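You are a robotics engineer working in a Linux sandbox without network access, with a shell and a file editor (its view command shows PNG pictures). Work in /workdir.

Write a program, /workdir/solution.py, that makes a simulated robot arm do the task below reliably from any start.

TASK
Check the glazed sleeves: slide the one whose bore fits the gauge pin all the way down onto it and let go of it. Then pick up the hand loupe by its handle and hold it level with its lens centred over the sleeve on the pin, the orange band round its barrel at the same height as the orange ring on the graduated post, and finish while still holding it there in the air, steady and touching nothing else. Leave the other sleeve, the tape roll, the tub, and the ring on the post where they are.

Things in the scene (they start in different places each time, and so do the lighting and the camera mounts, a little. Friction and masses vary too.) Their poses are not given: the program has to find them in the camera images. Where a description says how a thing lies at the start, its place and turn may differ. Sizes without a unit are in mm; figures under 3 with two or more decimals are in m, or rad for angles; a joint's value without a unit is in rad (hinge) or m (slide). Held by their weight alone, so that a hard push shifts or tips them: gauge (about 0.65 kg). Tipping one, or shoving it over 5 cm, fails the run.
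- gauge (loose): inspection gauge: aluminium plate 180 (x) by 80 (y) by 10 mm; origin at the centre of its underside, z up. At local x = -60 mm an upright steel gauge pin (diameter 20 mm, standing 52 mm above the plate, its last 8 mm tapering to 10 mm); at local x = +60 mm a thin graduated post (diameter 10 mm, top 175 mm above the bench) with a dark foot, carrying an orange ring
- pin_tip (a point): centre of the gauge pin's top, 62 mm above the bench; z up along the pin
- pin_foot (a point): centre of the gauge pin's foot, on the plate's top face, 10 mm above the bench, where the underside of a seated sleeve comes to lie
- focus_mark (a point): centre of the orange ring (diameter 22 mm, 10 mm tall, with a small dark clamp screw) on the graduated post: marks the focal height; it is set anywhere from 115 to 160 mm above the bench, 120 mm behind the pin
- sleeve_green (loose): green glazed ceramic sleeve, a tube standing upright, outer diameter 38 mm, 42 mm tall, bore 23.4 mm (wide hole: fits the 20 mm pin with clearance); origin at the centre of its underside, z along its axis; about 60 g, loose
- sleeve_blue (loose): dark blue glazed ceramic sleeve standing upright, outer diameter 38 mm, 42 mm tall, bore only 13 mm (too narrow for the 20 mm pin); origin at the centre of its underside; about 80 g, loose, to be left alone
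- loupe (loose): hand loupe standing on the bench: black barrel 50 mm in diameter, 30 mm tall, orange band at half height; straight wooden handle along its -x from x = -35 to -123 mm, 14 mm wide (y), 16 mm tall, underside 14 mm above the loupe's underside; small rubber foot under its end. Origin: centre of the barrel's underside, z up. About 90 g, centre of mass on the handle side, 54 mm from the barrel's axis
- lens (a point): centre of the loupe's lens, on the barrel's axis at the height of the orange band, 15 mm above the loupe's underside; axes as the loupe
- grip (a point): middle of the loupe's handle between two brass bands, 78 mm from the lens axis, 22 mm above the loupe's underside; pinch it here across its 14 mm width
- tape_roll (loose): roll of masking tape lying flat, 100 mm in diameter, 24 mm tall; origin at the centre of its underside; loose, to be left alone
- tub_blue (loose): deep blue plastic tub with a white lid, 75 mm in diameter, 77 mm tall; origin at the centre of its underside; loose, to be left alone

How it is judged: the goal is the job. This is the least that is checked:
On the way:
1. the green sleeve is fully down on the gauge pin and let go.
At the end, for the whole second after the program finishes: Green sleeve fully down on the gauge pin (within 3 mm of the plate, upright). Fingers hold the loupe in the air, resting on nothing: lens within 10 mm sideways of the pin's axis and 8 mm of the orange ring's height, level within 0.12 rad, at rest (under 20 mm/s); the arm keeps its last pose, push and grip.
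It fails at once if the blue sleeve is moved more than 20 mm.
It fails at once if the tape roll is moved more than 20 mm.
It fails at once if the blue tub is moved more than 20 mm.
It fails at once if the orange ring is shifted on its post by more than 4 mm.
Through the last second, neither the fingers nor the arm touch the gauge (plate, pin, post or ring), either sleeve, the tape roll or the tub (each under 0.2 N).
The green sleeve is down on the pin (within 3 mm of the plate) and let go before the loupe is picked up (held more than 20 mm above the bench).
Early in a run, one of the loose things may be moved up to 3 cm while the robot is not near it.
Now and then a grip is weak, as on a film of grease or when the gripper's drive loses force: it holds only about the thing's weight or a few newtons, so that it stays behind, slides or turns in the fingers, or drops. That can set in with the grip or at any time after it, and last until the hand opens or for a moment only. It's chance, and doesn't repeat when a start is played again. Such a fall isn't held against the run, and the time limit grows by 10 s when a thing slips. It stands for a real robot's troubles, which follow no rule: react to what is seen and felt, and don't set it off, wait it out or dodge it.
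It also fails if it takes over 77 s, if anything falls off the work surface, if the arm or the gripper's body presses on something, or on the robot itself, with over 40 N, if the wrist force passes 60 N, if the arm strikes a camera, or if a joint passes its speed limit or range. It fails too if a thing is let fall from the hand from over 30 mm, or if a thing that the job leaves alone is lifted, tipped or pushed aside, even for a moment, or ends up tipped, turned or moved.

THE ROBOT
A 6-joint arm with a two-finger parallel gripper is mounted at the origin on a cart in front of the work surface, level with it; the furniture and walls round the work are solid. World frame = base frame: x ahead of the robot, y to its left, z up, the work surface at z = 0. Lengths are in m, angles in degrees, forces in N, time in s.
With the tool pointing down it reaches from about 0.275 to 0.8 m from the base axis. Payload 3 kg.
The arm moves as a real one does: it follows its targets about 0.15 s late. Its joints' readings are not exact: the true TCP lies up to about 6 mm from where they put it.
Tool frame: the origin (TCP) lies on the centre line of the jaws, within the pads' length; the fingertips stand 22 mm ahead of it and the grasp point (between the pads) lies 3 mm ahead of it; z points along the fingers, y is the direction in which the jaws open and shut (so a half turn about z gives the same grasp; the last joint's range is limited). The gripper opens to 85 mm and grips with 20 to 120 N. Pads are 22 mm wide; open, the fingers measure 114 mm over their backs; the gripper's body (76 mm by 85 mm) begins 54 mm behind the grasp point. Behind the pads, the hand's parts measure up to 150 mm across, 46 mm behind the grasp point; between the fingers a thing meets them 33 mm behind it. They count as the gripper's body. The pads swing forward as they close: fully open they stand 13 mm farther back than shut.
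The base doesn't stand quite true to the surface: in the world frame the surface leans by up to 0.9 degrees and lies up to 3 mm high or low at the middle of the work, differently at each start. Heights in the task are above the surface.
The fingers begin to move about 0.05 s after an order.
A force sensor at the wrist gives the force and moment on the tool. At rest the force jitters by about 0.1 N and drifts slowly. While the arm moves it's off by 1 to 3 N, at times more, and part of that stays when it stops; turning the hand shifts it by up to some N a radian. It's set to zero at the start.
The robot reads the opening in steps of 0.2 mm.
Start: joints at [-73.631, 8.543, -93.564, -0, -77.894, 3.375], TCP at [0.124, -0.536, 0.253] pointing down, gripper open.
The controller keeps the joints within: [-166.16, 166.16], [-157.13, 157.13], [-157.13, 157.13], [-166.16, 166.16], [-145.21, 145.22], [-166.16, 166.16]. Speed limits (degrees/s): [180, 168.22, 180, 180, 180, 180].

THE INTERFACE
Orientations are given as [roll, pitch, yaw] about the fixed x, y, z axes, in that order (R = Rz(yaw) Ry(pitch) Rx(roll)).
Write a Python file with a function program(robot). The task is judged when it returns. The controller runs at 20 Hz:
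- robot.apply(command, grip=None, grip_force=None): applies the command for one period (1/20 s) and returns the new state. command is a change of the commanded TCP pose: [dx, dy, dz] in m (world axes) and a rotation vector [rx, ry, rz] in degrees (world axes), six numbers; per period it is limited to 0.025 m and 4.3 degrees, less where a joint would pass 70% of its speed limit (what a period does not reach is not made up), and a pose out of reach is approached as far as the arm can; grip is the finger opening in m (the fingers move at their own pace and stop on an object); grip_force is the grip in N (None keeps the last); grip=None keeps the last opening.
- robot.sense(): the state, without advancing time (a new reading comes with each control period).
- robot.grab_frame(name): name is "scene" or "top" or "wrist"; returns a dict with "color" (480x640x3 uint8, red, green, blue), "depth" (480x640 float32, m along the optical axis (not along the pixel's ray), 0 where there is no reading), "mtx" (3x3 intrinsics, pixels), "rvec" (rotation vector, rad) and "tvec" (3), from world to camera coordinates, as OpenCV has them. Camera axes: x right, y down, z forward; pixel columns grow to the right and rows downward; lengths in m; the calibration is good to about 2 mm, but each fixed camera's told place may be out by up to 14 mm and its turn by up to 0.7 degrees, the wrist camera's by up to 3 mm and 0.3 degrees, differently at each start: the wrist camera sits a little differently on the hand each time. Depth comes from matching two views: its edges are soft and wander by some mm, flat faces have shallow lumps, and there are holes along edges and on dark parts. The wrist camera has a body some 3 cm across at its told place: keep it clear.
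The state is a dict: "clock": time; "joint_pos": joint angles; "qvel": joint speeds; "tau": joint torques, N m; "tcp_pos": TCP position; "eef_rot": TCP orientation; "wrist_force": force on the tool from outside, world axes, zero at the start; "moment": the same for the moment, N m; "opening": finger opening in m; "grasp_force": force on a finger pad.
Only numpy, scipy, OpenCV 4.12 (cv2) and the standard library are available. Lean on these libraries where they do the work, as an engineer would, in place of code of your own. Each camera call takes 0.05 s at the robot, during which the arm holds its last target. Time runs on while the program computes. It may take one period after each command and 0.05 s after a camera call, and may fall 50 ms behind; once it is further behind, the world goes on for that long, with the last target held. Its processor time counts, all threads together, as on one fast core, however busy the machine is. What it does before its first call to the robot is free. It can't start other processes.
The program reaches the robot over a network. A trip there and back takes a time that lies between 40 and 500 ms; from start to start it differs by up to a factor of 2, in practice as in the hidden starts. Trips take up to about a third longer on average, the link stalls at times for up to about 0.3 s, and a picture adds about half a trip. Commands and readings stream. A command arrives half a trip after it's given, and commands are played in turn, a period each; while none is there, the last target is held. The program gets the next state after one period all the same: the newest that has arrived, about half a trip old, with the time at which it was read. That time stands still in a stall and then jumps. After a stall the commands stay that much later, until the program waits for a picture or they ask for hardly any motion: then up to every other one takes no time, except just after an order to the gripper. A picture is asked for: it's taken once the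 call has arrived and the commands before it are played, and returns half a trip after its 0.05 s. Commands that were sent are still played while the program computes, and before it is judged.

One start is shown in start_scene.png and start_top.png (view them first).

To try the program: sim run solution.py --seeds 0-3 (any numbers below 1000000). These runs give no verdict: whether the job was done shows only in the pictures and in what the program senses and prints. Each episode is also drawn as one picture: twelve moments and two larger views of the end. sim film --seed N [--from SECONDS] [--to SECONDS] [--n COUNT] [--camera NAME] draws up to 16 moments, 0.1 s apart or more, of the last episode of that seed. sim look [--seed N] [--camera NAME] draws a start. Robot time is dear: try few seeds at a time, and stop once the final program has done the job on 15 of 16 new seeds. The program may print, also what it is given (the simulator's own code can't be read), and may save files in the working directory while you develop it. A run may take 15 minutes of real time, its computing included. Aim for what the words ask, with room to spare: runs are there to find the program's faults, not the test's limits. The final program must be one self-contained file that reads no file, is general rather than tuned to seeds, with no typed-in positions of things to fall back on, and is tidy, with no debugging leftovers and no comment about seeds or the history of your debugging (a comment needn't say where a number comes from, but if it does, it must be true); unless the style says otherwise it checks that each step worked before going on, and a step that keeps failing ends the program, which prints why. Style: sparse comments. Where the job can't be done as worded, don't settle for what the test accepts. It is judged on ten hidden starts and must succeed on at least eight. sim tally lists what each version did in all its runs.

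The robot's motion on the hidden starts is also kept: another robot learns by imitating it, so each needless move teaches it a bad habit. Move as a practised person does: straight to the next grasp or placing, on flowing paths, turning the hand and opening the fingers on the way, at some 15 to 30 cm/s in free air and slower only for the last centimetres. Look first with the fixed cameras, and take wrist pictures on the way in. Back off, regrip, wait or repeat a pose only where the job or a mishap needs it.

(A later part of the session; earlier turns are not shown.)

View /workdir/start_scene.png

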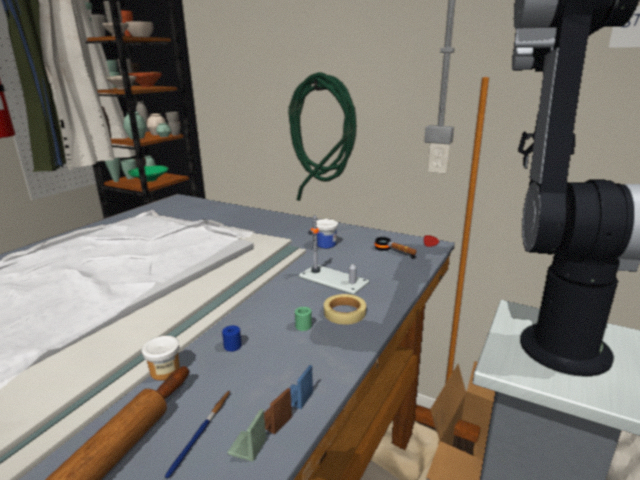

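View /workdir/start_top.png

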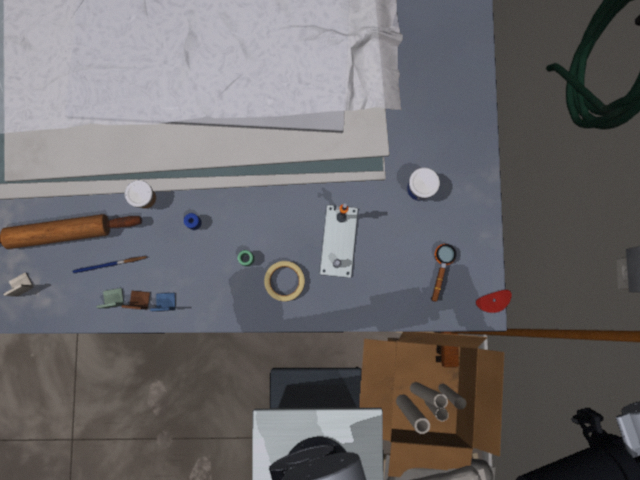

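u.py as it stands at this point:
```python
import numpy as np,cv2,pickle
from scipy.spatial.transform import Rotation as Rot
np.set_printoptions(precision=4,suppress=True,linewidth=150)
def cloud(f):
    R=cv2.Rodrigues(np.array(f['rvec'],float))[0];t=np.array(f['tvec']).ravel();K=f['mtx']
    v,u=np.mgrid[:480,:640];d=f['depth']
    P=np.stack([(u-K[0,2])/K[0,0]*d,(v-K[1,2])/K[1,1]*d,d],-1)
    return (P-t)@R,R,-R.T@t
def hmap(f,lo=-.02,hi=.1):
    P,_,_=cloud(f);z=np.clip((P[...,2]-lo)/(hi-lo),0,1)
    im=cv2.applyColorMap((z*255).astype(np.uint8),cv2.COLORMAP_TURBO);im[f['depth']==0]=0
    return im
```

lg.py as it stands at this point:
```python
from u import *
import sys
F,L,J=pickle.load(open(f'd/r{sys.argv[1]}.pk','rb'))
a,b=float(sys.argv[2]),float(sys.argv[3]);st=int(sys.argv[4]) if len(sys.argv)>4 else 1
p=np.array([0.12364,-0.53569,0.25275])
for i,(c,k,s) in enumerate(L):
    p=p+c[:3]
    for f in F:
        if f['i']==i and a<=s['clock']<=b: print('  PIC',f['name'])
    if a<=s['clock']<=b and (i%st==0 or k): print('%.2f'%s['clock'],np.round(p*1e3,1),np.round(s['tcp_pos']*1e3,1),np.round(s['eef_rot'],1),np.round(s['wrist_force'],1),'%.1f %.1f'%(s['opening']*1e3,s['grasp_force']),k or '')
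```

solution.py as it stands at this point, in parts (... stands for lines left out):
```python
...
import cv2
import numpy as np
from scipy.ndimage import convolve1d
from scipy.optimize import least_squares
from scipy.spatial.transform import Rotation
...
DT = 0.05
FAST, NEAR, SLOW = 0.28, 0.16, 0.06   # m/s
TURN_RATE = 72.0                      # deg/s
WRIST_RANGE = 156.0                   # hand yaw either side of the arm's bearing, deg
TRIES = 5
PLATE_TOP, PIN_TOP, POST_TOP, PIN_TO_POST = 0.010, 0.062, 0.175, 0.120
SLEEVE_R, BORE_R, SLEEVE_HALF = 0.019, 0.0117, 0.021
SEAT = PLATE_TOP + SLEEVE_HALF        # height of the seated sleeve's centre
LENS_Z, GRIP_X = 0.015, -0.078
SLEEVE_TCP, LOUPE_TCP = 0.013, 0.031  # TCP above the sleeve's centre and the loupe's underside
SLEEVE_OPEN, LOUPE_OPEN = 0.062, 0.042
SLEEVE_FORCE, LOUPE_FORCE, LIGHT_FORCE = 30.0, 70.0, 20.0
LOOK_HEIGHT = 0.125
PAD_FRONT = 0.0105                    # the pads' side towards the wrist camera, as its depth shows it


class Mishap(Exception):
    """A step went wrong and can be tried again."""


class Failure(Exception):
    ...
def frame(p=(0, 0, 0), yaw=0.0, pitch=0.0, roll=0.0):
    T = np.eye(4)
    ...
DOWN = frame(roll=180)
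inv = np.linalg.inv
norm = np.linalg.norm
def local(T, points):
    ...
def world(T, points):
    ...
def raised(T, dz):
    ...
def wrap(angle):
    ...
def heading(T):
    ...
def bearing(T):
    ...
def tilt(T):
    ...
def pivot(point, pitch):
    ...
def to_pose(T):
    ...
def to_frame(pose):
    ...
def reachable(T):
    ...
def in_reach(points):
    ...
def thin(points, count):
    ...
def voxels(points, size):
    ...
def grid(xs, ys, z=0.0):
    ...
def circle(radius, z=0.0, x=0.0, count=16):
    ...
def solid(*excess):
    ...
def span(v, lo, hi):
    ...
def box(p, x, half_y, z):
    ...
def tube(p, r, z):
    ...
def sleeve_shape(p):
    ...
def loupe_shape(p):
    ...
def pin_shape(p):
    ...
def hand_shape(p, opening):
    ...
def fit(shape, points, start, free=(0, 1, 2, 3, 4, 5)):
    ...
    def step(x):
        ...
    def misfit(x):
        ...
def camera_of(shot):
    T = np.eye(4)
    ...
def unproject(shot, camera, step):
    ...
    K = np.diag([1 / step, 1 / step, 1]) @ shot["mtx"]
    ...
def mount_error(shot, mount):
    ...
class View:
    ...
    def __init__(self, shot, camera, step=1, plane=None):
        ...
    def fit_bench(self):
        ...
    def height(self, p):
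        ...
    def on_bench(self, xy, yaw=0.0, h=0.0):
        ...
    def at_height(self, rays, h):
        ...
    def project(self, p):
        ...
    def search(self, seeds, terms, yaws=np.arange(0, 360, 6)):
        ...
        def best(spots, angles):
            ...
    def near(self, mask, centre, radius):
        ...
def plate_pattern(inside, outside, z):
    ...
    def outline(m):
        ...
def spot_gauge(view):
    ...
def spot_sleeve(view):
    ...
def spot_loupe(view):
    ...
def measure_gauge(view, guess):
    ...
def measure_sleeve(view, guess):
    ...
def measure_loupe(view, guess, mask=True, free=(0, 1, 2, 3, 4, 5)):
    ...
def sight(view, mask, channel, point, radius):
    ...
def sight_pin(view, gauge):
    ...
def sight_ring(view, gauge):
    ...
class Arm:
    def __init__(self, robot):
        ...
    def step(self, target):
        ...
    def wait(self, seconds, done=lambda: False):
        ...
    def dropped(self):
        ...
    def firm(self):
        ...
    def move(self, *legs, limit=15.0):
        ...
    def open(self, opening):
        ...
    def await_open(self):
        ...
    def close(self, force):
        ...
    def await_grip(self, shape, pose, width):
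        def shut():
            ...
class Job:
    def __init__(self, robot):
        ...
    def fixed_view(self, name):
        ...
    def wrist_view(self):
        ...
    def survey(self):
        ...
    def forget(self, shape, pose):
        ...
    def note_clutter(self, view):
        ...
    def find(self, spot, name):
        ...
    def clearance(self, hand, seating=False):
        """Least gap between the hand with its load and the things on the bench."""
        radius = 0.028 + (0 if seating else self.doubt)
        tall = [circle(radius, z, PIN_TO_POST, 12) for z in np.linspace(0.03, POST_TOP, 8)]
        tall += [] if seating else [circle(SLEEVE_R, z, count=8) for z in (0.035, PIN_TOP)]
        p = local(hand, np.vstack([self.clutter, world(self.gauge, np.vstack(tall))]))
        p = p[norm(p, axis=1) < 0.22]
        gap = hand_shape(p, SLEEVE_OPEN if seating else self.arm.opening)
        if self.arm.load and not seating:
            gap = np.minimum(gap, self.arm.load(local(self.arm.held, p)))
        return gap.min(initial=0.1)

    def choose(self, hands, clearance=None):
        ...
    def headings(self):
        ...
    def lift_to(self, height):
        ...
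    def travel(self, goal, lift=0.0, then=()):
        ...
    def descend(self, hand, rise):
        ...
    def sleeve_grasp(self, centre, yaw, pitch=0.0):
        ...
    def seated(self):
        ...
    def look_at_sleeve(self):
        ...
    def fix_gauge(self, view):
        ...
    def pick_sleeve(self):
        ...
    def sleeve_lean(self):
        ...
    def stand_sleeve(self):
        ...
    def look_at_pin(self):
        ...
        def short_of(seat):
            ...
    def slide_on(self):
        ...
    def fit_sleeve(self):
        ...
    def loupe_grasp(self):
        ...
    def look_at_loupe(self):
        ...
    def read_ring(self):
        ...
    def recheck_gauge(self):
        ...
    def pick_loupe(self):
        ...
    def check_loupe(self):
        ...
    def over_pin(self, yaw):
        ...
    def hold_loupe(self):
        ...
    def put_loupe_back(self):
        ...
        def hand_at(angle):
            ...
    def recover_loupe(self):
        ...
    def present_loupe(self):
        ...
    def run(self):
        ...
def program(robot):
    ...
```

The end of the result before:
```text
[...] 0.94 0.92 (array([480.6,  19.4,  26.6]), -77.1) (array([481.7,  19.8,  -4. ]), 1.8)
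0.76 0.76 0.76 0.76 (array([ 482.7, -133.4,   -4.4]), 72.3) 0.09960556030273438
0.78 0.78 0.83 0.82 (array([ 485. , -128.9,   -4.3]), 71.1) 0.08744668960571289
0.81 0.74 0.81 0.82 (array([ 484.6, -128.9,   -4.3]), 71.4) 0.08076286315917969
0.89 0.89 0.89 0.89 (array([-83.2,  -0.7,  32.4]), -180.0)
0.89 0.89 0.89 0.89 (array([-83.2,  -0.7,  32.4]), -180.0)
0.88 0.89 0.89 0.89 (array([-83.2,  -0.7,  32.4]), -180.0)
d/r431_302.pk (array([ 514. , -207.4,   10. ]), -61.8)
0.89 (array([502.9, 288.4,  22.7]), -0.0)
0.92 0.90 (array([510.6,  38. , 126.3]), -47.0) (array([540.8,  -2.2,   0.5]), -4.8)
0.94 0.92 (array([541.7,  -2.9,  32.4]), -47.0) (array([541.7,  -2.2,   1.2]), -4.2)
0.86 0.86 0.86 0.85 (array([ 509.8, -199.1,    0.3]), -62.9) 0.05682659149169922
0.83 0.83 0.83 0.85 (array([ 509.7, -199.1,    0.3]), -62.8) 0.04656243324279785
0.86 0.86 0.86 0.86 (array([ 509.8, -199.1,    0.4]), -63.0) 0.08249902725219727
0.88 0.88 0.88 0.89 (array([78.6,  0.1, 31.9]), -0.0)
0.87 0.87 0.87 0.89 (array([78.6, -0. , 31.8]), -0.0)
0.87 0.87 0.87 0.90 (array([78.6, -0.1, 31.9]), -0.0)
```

```bash
cd /workdir; sim run dev.py --seeds 5,7,8,9 2>&1 | grep -v drawn
```

```text
seed 5: ran (25.7 s, 0.33 s of it while the program computed)
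  peaks (forces smoothed over 0.04 s; joint_speed as a share of its limit): {'wrist_N': 14.84, 'joint_speed': 0.39}
  printed:
    done at 19.1833
    log 2610_310
    ring 143.9 band du 4.9 dv -4.3 tilt 0.1 | through lens dx 0.3 dy 2.2 (r 18.6) h 144.4 mount [-3.0762 -1.2981] turned 113 path 2.08
    ring truth 71 [141.6542 145.2755 146.1548 148.7448]
seed 7: ran (24.67 s, 0.48 s of it while the program computed)
  peaks (forces smoothed over 0.04 s; joint_speed as a share of its limit): {'wrist_N': 16.94, 'joint_speed': 0.5}
  printed:
    done at 18.3167
    log 1127_297
    ring 132.3 band du -7.8 dv 0.4 tilt 0.2 | through lens dx 0.3 dy 2.3 (r 18.7) h 133.9 mount [-0.5843  0.3371] turned 50 path 2.01
    ring truth 133 [131.948  132.9    134.0682 137.1221]
seed 8: ran (25.77 s, 0.4 s of it while the program computed)
  peaks (forces smoothed over 0.04 s; joint_speed as a share of its limit): {'wrist_N': 13.9, 'joint_speed': 0.26}
  printed:
    done at 19.475
    log 8172_318
    ring 154.4 band du -3.0 dv 2.6 tilt 0.0 | through lens dx 0.3 dy 1.7 (r 18.8) h 155.5 mount [-0.1568  0.7816] turned 21 path 2.31
    ring truth 163 [153.9337 154.6943 155.6615 159.247 ]
seed 9: ran (26.17 s, 0.34 s of it while the program computed)
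  peaks (forces smoothed over 0.04 s; joint_speed as a share of its limit): {'wrist_N': 12.3, 'joint_speed': 0.45}
  printed:
    done at 19.8417
    log 3203_335
    ring 125.2 band du -2.9 dv 0.1 tilt 0.2 | through lens dx -0.1 dy 0.6 (r 18.6) h 126.3 mount [-1.0397 -1.7831] turned 76 path 2.41
    ring truth 14 [121.233  124.3392 125.0801 125.8926]
4 run
```

```bash
cd /workdir; python3 - <<'E'
exec(open('ed.py').read())
rep("PAD_FRONT = 0.0105                    # the pads' side towards the wrist camera, as its depth shows it","PAD_FRONT = 0.011                     # tool x of the pads' side towards the wrist camera")
save()
from u import *
T=[]
for k in ('1127_297','2610_310'):
    F,L,J=pickle.load(open(f'd/r{k}.pk','rb'))
    T.append(np.hstack([F[3]['color'],cv2.resize(F[-2]['color'][190:340,230:430],(640,480),interpolation=cv2.INTER_CUBIC),F[-1]['color']])[...,::-1])
cv2.imwrite('m.png',np.vstack(T))
E
python3 lg.py 2610_310 6 13 2 | cut -c1-120
```

View /workdir/m.png

```text
6.01 [528.8 138.   31.3] [531.8 139.4  47.5] [ 179.2    0.3 -126.9] [ 0.4 -0.5 -0.2] 62.0 0.0 {'grip': 0.0, 'grip_force'
6.12 [528.8 138.   31.3] [530.1 138.4  38.7] [ 179.1    0.2 -127. ] [ 0.2  0.1 -0.4] 62.0 0.0 
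6.23 [528.8 138.   31.3] [529.5 138.   34.2] [ 179.     0.1 -127. ] [-0.1 -0.2 -0.3] 62.0 0.0 
6.32 [528.8 138.   31.3] [529.3 137.9  32.8] [ 179.     0.1 -127. ] [-0.  -0.  -0.3] 62.0 0.0 
6.43 [528.8 138.   31.3] [529.2 137.9  32.3] [ 179.     0.1 -127. ] [ 0.3  0.1 -0.1] 46.3 0.0 
6.53 [528.8 138.   31.3] [529.3 137.9  32.4] [ 179.     0.1 -127. ] [ 0.5  0.1 12.5] 38.0 29.0 
6.63 [528.8 138.   32.1] [529.3 137.9  32.4] [ 179.     0.1 -127. ] [ 0.5  0.1 12.7] 38.0 29.0 
6.73 [528.8 138.   37.1] [529.3 137.9  32.4] [ 179.     0.1 -127. ] [ 0.5  0.  12.6] 38.0 29.0 
6.83 [528.8 138.   48.1] [529.3 137.9  32.4] [ 179.     0.1 -127. ] [ 0.6  0.  12.7] 38.0 29.0 
6.92 [528.7 137.9  63.2] [529.3 137.9  32.4] [ 179.     0.1 -127. ] [ 0.6  0.1 12.6] 38.0 29.0 
7.03 [526.9 137.4  77.4] [529.3 137.9  32.4] [ 179.     0.1 -127. ] [ 0.5 -0.  12.6] 38.0 29.0 
7.12 [521.2 135.5  87.7] [529.  137.8  32.7] [ 179.     0.1 -127. ] [-0.3 -0.3 -1.7] 38.0 30.1 
7.22 [511.4 132.4  94. ] [526.3 137.   38. ] [ 178.8   -0.3 -127. ] [ 0.  -0.4 -1.4] 38.0 30.1 
7.32 [499.9 128.6  98.5] [523.9 136.3  51.2] [ 178.6   -0.5 -127. ] [-0.3 -0.  -0.5] 38.0 30.1 
7.42 [488.2 124.8 102.9] [524.5 136.6  69.8] [ 178.8   -0.2 -125.9] [ 0.6 -0.8  0.4] 38.0 30.1 
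7.49 [476.5 121.1 107.3] [524.6 136.7  80.5] [ 179.     0.2 -124.2] [ 1.3  0.1 -0.4] 38.0 30.1 
7.63 [464.8 117.3 111.7] [517.5 134.5  95.5] [ 179.4    0.6 -117.4] [ 0.6 -0.3 -0.2] 38.0 30.1 
7.72 [453.1 113.5 116.1] [507.9 131.5  99.5] [ 179.4    0.7 -112. ] [ 0.6 -0.  -0.6] 38.0 30.1 
7.83 [442.4 110.1 120.1] [495.1 127.4 104.2] [ 179.5    0.7 -104.5] [ 0.3 -0.5 -1. ] 38.0 30.1 
7.92 [435.  107.7 122.9] [483.4 123.8 108.7] [179.6   0.8 -97.3] [ 1.1 -0.3 -1.3] 38.0 30.1 
8.03 [431.9 106.7 124.1] [470.8 119.8 113.6] [179.7   0.9 -89.5] [ 0.8  0.8 -1. ] 38.0 30.1 
8.12 [431.4 106.5 124.2] [460.1 116.4 117.6] [179.8   0.9 -83. ] [ 1.  -0.2 -1. ] 38.0 30.1 
  PIC wrist
8.69 [431.6 105.9 124.1] [432.7 107.1 126. ] [179.8   0.9 -67.2] [ 0.4 -0.4 -0.7] 38.0 30.1 
8.81 [432.9 102.6 123.1] [432.1 106.9 125.4] [179.7   1.  -67.1] [ 0.2  0.  -0.3] 38.0 30.1 
8.90 [435.7  95.1 121. ] [431.8 106.8 125.2] [179.7   1.  -67.1] [ 0.2 -0.2 -0.3] 38.0 30.1 
8.97 [439.5  84.8 118. ] [431.7 106.7 125.1] [179.7   1.  -67.1] [ 0.  -0.2 -0.3] 38.0 30.1 
9.11 [443.5  74.2 114.9] [431.8 106.1 125. ] [179.7   1.  -67. ] [ 0.1  0.5 -0.2] 38.0 30.1 
9.21 [446.7  65.6 111.6] [432.5 102.8 125. ] [179.7   1.  -67. ] [-0.1  0.4 -0.5] 38.0 30.1 
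9.29 [448.5  60.8 108. ] [433.7  96.8 124.3] [179.6   0.9 -66.9] [-0.3 -0.1  0. ] 38.0 30.1 
9.41 [448.9  59.5 104.1] [437.1  85.5 119.6] [179.5   0.8 -67. ] [ 0.1  0.3 -0.9] 38.0 30.1 
9.51 [448.9  59.5 100.1] [439.4  74.8 114.2] [179.3   0.8 -67.1] [-0.1 -0.7 -0.7] 38.0 30.1 
9.59 [448.9  59.6  96.1] [442.   67.9 111.3] [179.2   0.8 -67.1] [-0.4 -0.6  0.1] 38.0 30.1 
9.67 [448.8  59.6  92.1] [445.   63.4 109.5] [179.4   0.8 -67.1] [ 0.5 -0.6  0. ] 38.0 30.1 
9.80 [448.8  59.7  87.6] [448.   59.6 105.6] [179.5   0.7 -67.1] [ 0.3 -0.6 -0.4] 38.0 30.1 
9.91 [448.7  59.7  81.8] [449.7  59.4 102.4] [179.7   0.7 -67.1] [ 0.1  0.1 -0.4] 38.0 30.1 
10.00 [448.6  59.8  74.1] [451.1  59.6  99.9] [179.8   0.7 -67. ] [-0.1 -0.1 -0.3] 38.0 30.1 
10.09 [448.5  59.9  65.4] [452.3  59.9  97.1] [180.    0.6 -67. ] [0.3 0.1 0. ] 38.0 30.1 
10.21 [448.4  60.   57.3] [451.1  59.6  91.1] [179.8   0.7 -67. ] [ 0.1 -0.2 -0.2] 38.0 30.1 
10.30 [448.3  60.1  51. ] [450.1  59.4  85.4] [179.7   0.7 -67. ] [-0.  -0.1 -0.8] 38.0 30.1 
10.41 [448.2  60.2  46.6] [449.5  59.2  77.3] [179.7   0.7 -67.1] [-0.1  0.1 -0.2] 38.0 30.1 
10.49 [448.2  60.2  44. ] [449.2  59.1  70.2] [179.7   0.7 -67.1] [-0.   0.3 -0.5] 38.0 30.1 
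10.58 [448.2  60.2  42.9] [448.8  59.   62.3] [179.6   0.7 -67.1] [ 0.3 -0.4 -0.4] 38.0 30.1 
10.71 [448.2  60.2  42.7] [448.4  58.9  53.4] [179.6   0.7 -67.1] [-0.   0.1 -0.5] 38.0 30.1 
10.75 [448.2  60.2  42.7] [448.4  58.9  51.1] [179.6   0.7 -67.1] [ 0.3  0.1 -0.5] 38.0 30.1 {'grip': 0.062}
10.79 [448.2  60.2  42.7] [448.3  58.9  49.2] [179.6   0.7 -67.1] [ 0.4  0.  -0.7] 38.0 30.1 
10.90 [448.2  60.2  42.7] [448.4  58.8  45.6] [179.6   0.7 -67.1] [-0.3 -0.2 -0.5] 38.0 30.1 
  PIC wrist
11.48 [448.2  60.2  42.9] [448.6  58.9  43.5] [179.6   0.7 -67.1] [ 0.2 -0.2 -0. ] 62.0 0.0 
11.58 [448.2  60.2  45.3] [448.6  59.   43.5] [179.6   0.7 -67.1] [ 0.4 -0.  -0.1] 62.0 0.0 
11.68 [448.2  60.2  53.3] [448.6  59.5  43.5] [179.6   0.7 -67. ] [ 0.2 -0.3  0.3] 62.0 0.0 
11.78 [448.2  60.2  66.9] [448.5  59.8  43.5] [179.6   0.7 -67. ] [-0.2 -0.2  0. ] 62.0 0.0 
11.86 [448.2  59.2  82.2] [448.5  59.8  43.5] [179.6   0.7 -67. ] [-0.2 -0.2  0. ] 62.0 0.0 
11.96 [448.4  52.3  94.5] [448.5  59.8  43.5] [179.6   0.7 -67. ] [ 0.2 -0.1 -0. ] 62.0 0.0 
12.08 [448.9  35.2 101.4] [445.2  59.2  47.9] [179.1   0.8 -67. ] [ 0.3  0.4 -1.2] 62.0 0.0 
12.18 [449.5   9.9 104. ] [443.   58.8  57.9] [178.9   0.8 -67. ] [ 0.2 -0.6 -0.1] 62.0 0.0 
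12.28 [450.3 -18.  105.2] [444.3  59.2  74. ] [179.1   0.8 -66.9] [0.7 0.3 0.1] 62.0 0.0 
12.37 [451.  -46.  106.4] [445.6  56.9  87.3] [179.4   0.8 -66.5] [0.7 0.7 0.5] 62.0 0.0 
12.47 [451.8 -73.9 107.5] [447.5  42.7  98.1] [179.5   0.8 -66.6] [0.9 1.3 0.8] 62.0 0.0 
12.57 [ 452.5 -101.9  108.7] [448.4  22.8 102.3] [179.6   0.8 -66.8] [ 0.4 -0.1 -0.3] 62.0 0.0 
12.68 [ 453.3 -129.9  109.9] [449.1  -4.1 104.3] [179.6   0.8 -67.1] [ 0.2 -0.1 -0.5] 62.0 0.0 
12.78 [ 454.  -157.8  111. ] [450.7 -33.1 107.5] [179.8   0.8 -67.4] [ 0.4 -0.7  0.5] 62.0 0.0 
12.87 [ 454.8 -185.8  112.2] [452.4 -56.1 110.5] [-180.     0.7  -67.6] [0.4 0.3 0.1] 62.0 0.0 
12.97 [ 455.5 -213.5  113.3] [453.6 -83.9 112.3] [-179.9    0.7  -67.8] [-0.5 -0.8 -0.5] 62.0 0.0
```

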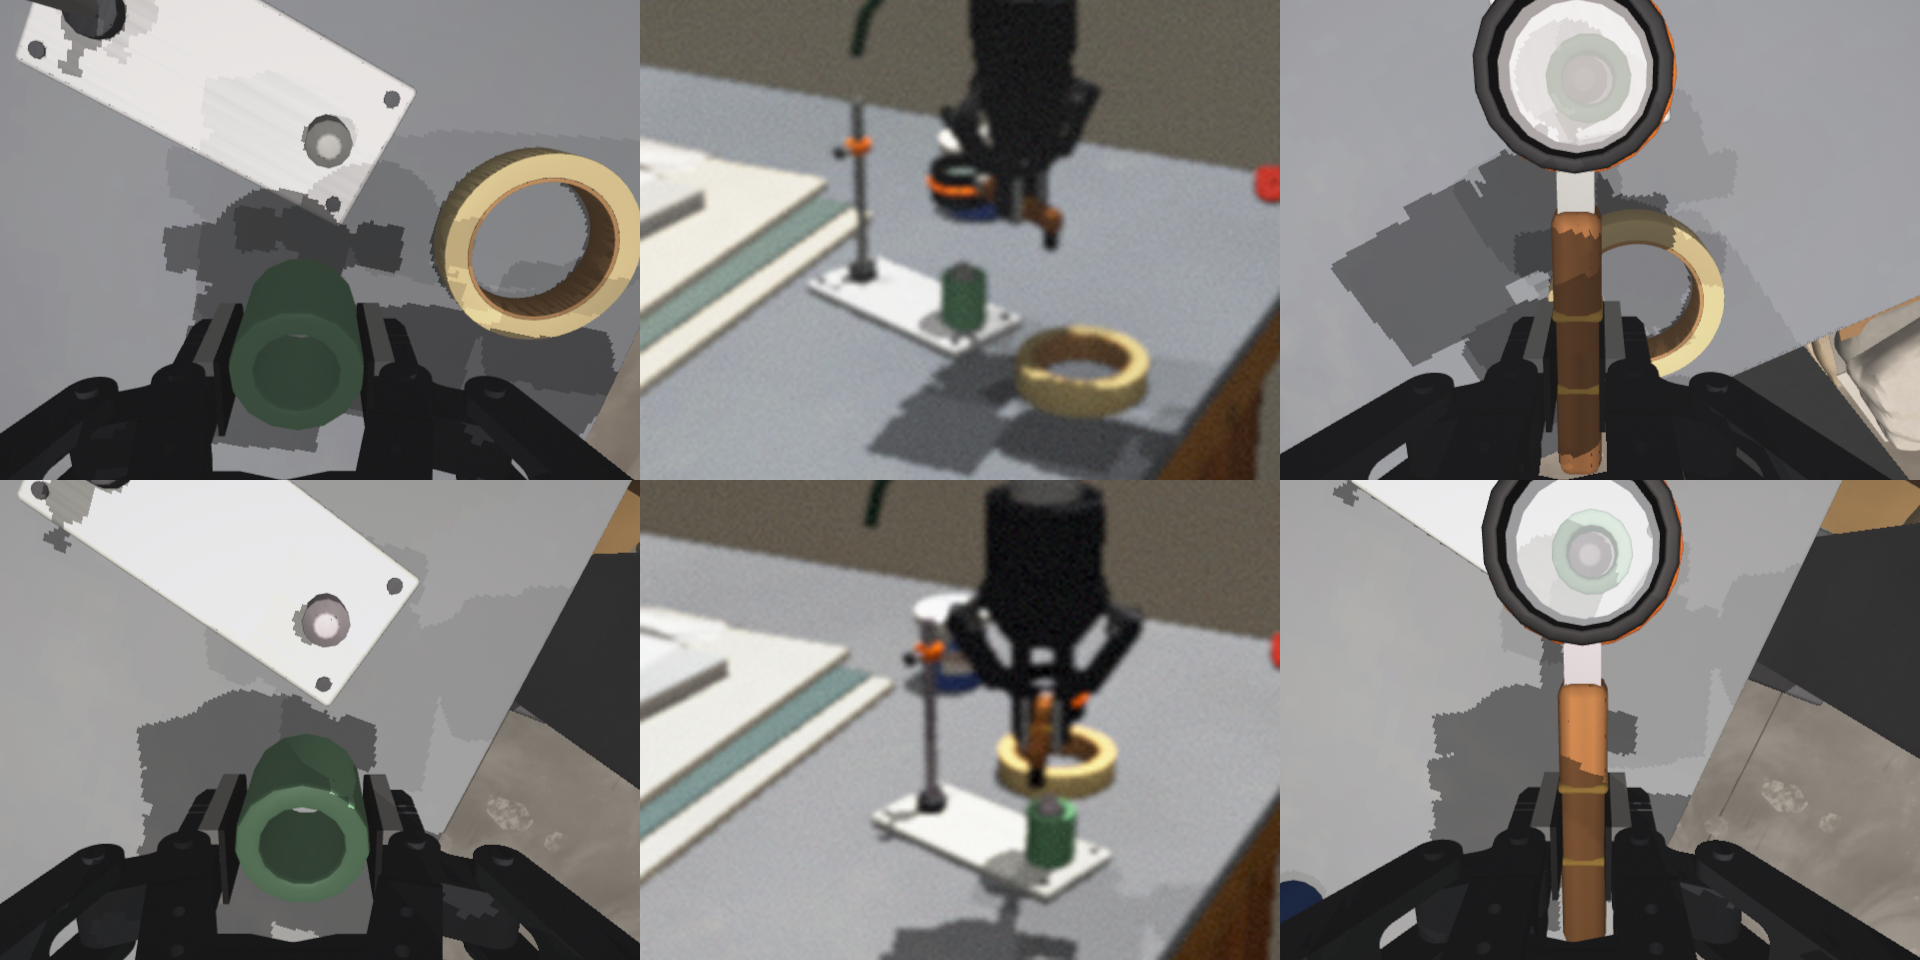

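```bash
cd /workdir; python3 - <<'E'
exec(open('ed.py').read())
rep("[circle(SLEEVE_R, z, count=8) for z","[circle(SLEEVE_R + self.doubt, z, count=12) for z")
save()
E
sed -i 's/^TRUTH=True/TRUTH=False/' dev.py
cat > mk.sh <<'E'
# mk.sh name "[(shape,after,periods,grip),...]"
cat > $1.py <<F
exec(open('/workdir/dev.py').read());base=program
PLAN=$2
def hook(job,S):
    r=job.robot;ap=r.apply;st={p:[0,False] for p in PLAN}
    def apply(c,**k):
        for p,s in st.items():
            if s[1]: continue
            if s[0]<p[1]:
                s[0]=s[0]+1 if job.arm.load is S[p[0]] else 0
                continue
            s[0]+=1
            if k.get('grip'): s[1]=True
            elif s[0]<=p[1]+p[2]:
                if s[0]==p[1]+1: print('EMULATED',p,r.sense()['clock'])
                k=dict(grip=p[3])
            else: k=dict(grip=0.0);s[1]=True
        return ap(c,**k)
    r.apply=apply
def program(robot): base(robot,hook)
F
E
sh mk.sh t1 "[('sleeve_shape',20,4,.041),('loupe_shape',25,3,.0142)]"; sim run t1.py --seeds 1,8 | grep -v peaksx
```

```text
seed 1: ran (42.28 s, 0.74 s of it while the program computed)
  peaks (forces smoothed over 0.04 s; joint_speed as a share of its limit): {'wrist_N': 15.2, 'joint_speed': 0.5}
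  printed:
    EMULATED ('sleeve_shape', 20, 4, 0.041) 7.7167
    Sleeve: can't see the sleeve in the hand
    EMULATED ('loupe_shape', 25, 3, 0.0142) 31.325
    Loupe: it slipped out of the fingers
    done at 39.3417
    log 3355_668
    ring 128.2 band du 1.1 dv 1.3 tilt 0.1 | flipped mount [0.7053 1.397 ] turned 213 path 3.44
seed 8: ran (48.97 s, 0.78 s of it while the program computed)
  peaks (forces smoothed over 0.04 s; joint_speed as a share of its limit): {'wrist_N': 26.51, 'joint_speed': 0.54}
  printed:
    EMULATED ('sleeve_shape', 20, 4, 0.041) 7.5667
    Sleeve: can't see the sleeve in the hand
    EMULATED ('loupe_shape', 25, 3, 0.0142) 32.8083
    Loupe: it slipped out of the fingers
    Loupe: can't see it standing where it was
    done at 45.8167
    log 8172_726
    ring 154.1 band du 6.7 dv 2.3 tilt 0.2 | through lens dx 0.0 dy 0.9 (r 18.8) h 155.1 mount [0.3432 0.7816] turned 178 path 3.87
seed 1 drawn, picture: /workdir/pics/film_18_1.png
seed 8 drawn, picture: /workdir/pics/film_18_8.png
2 run
```

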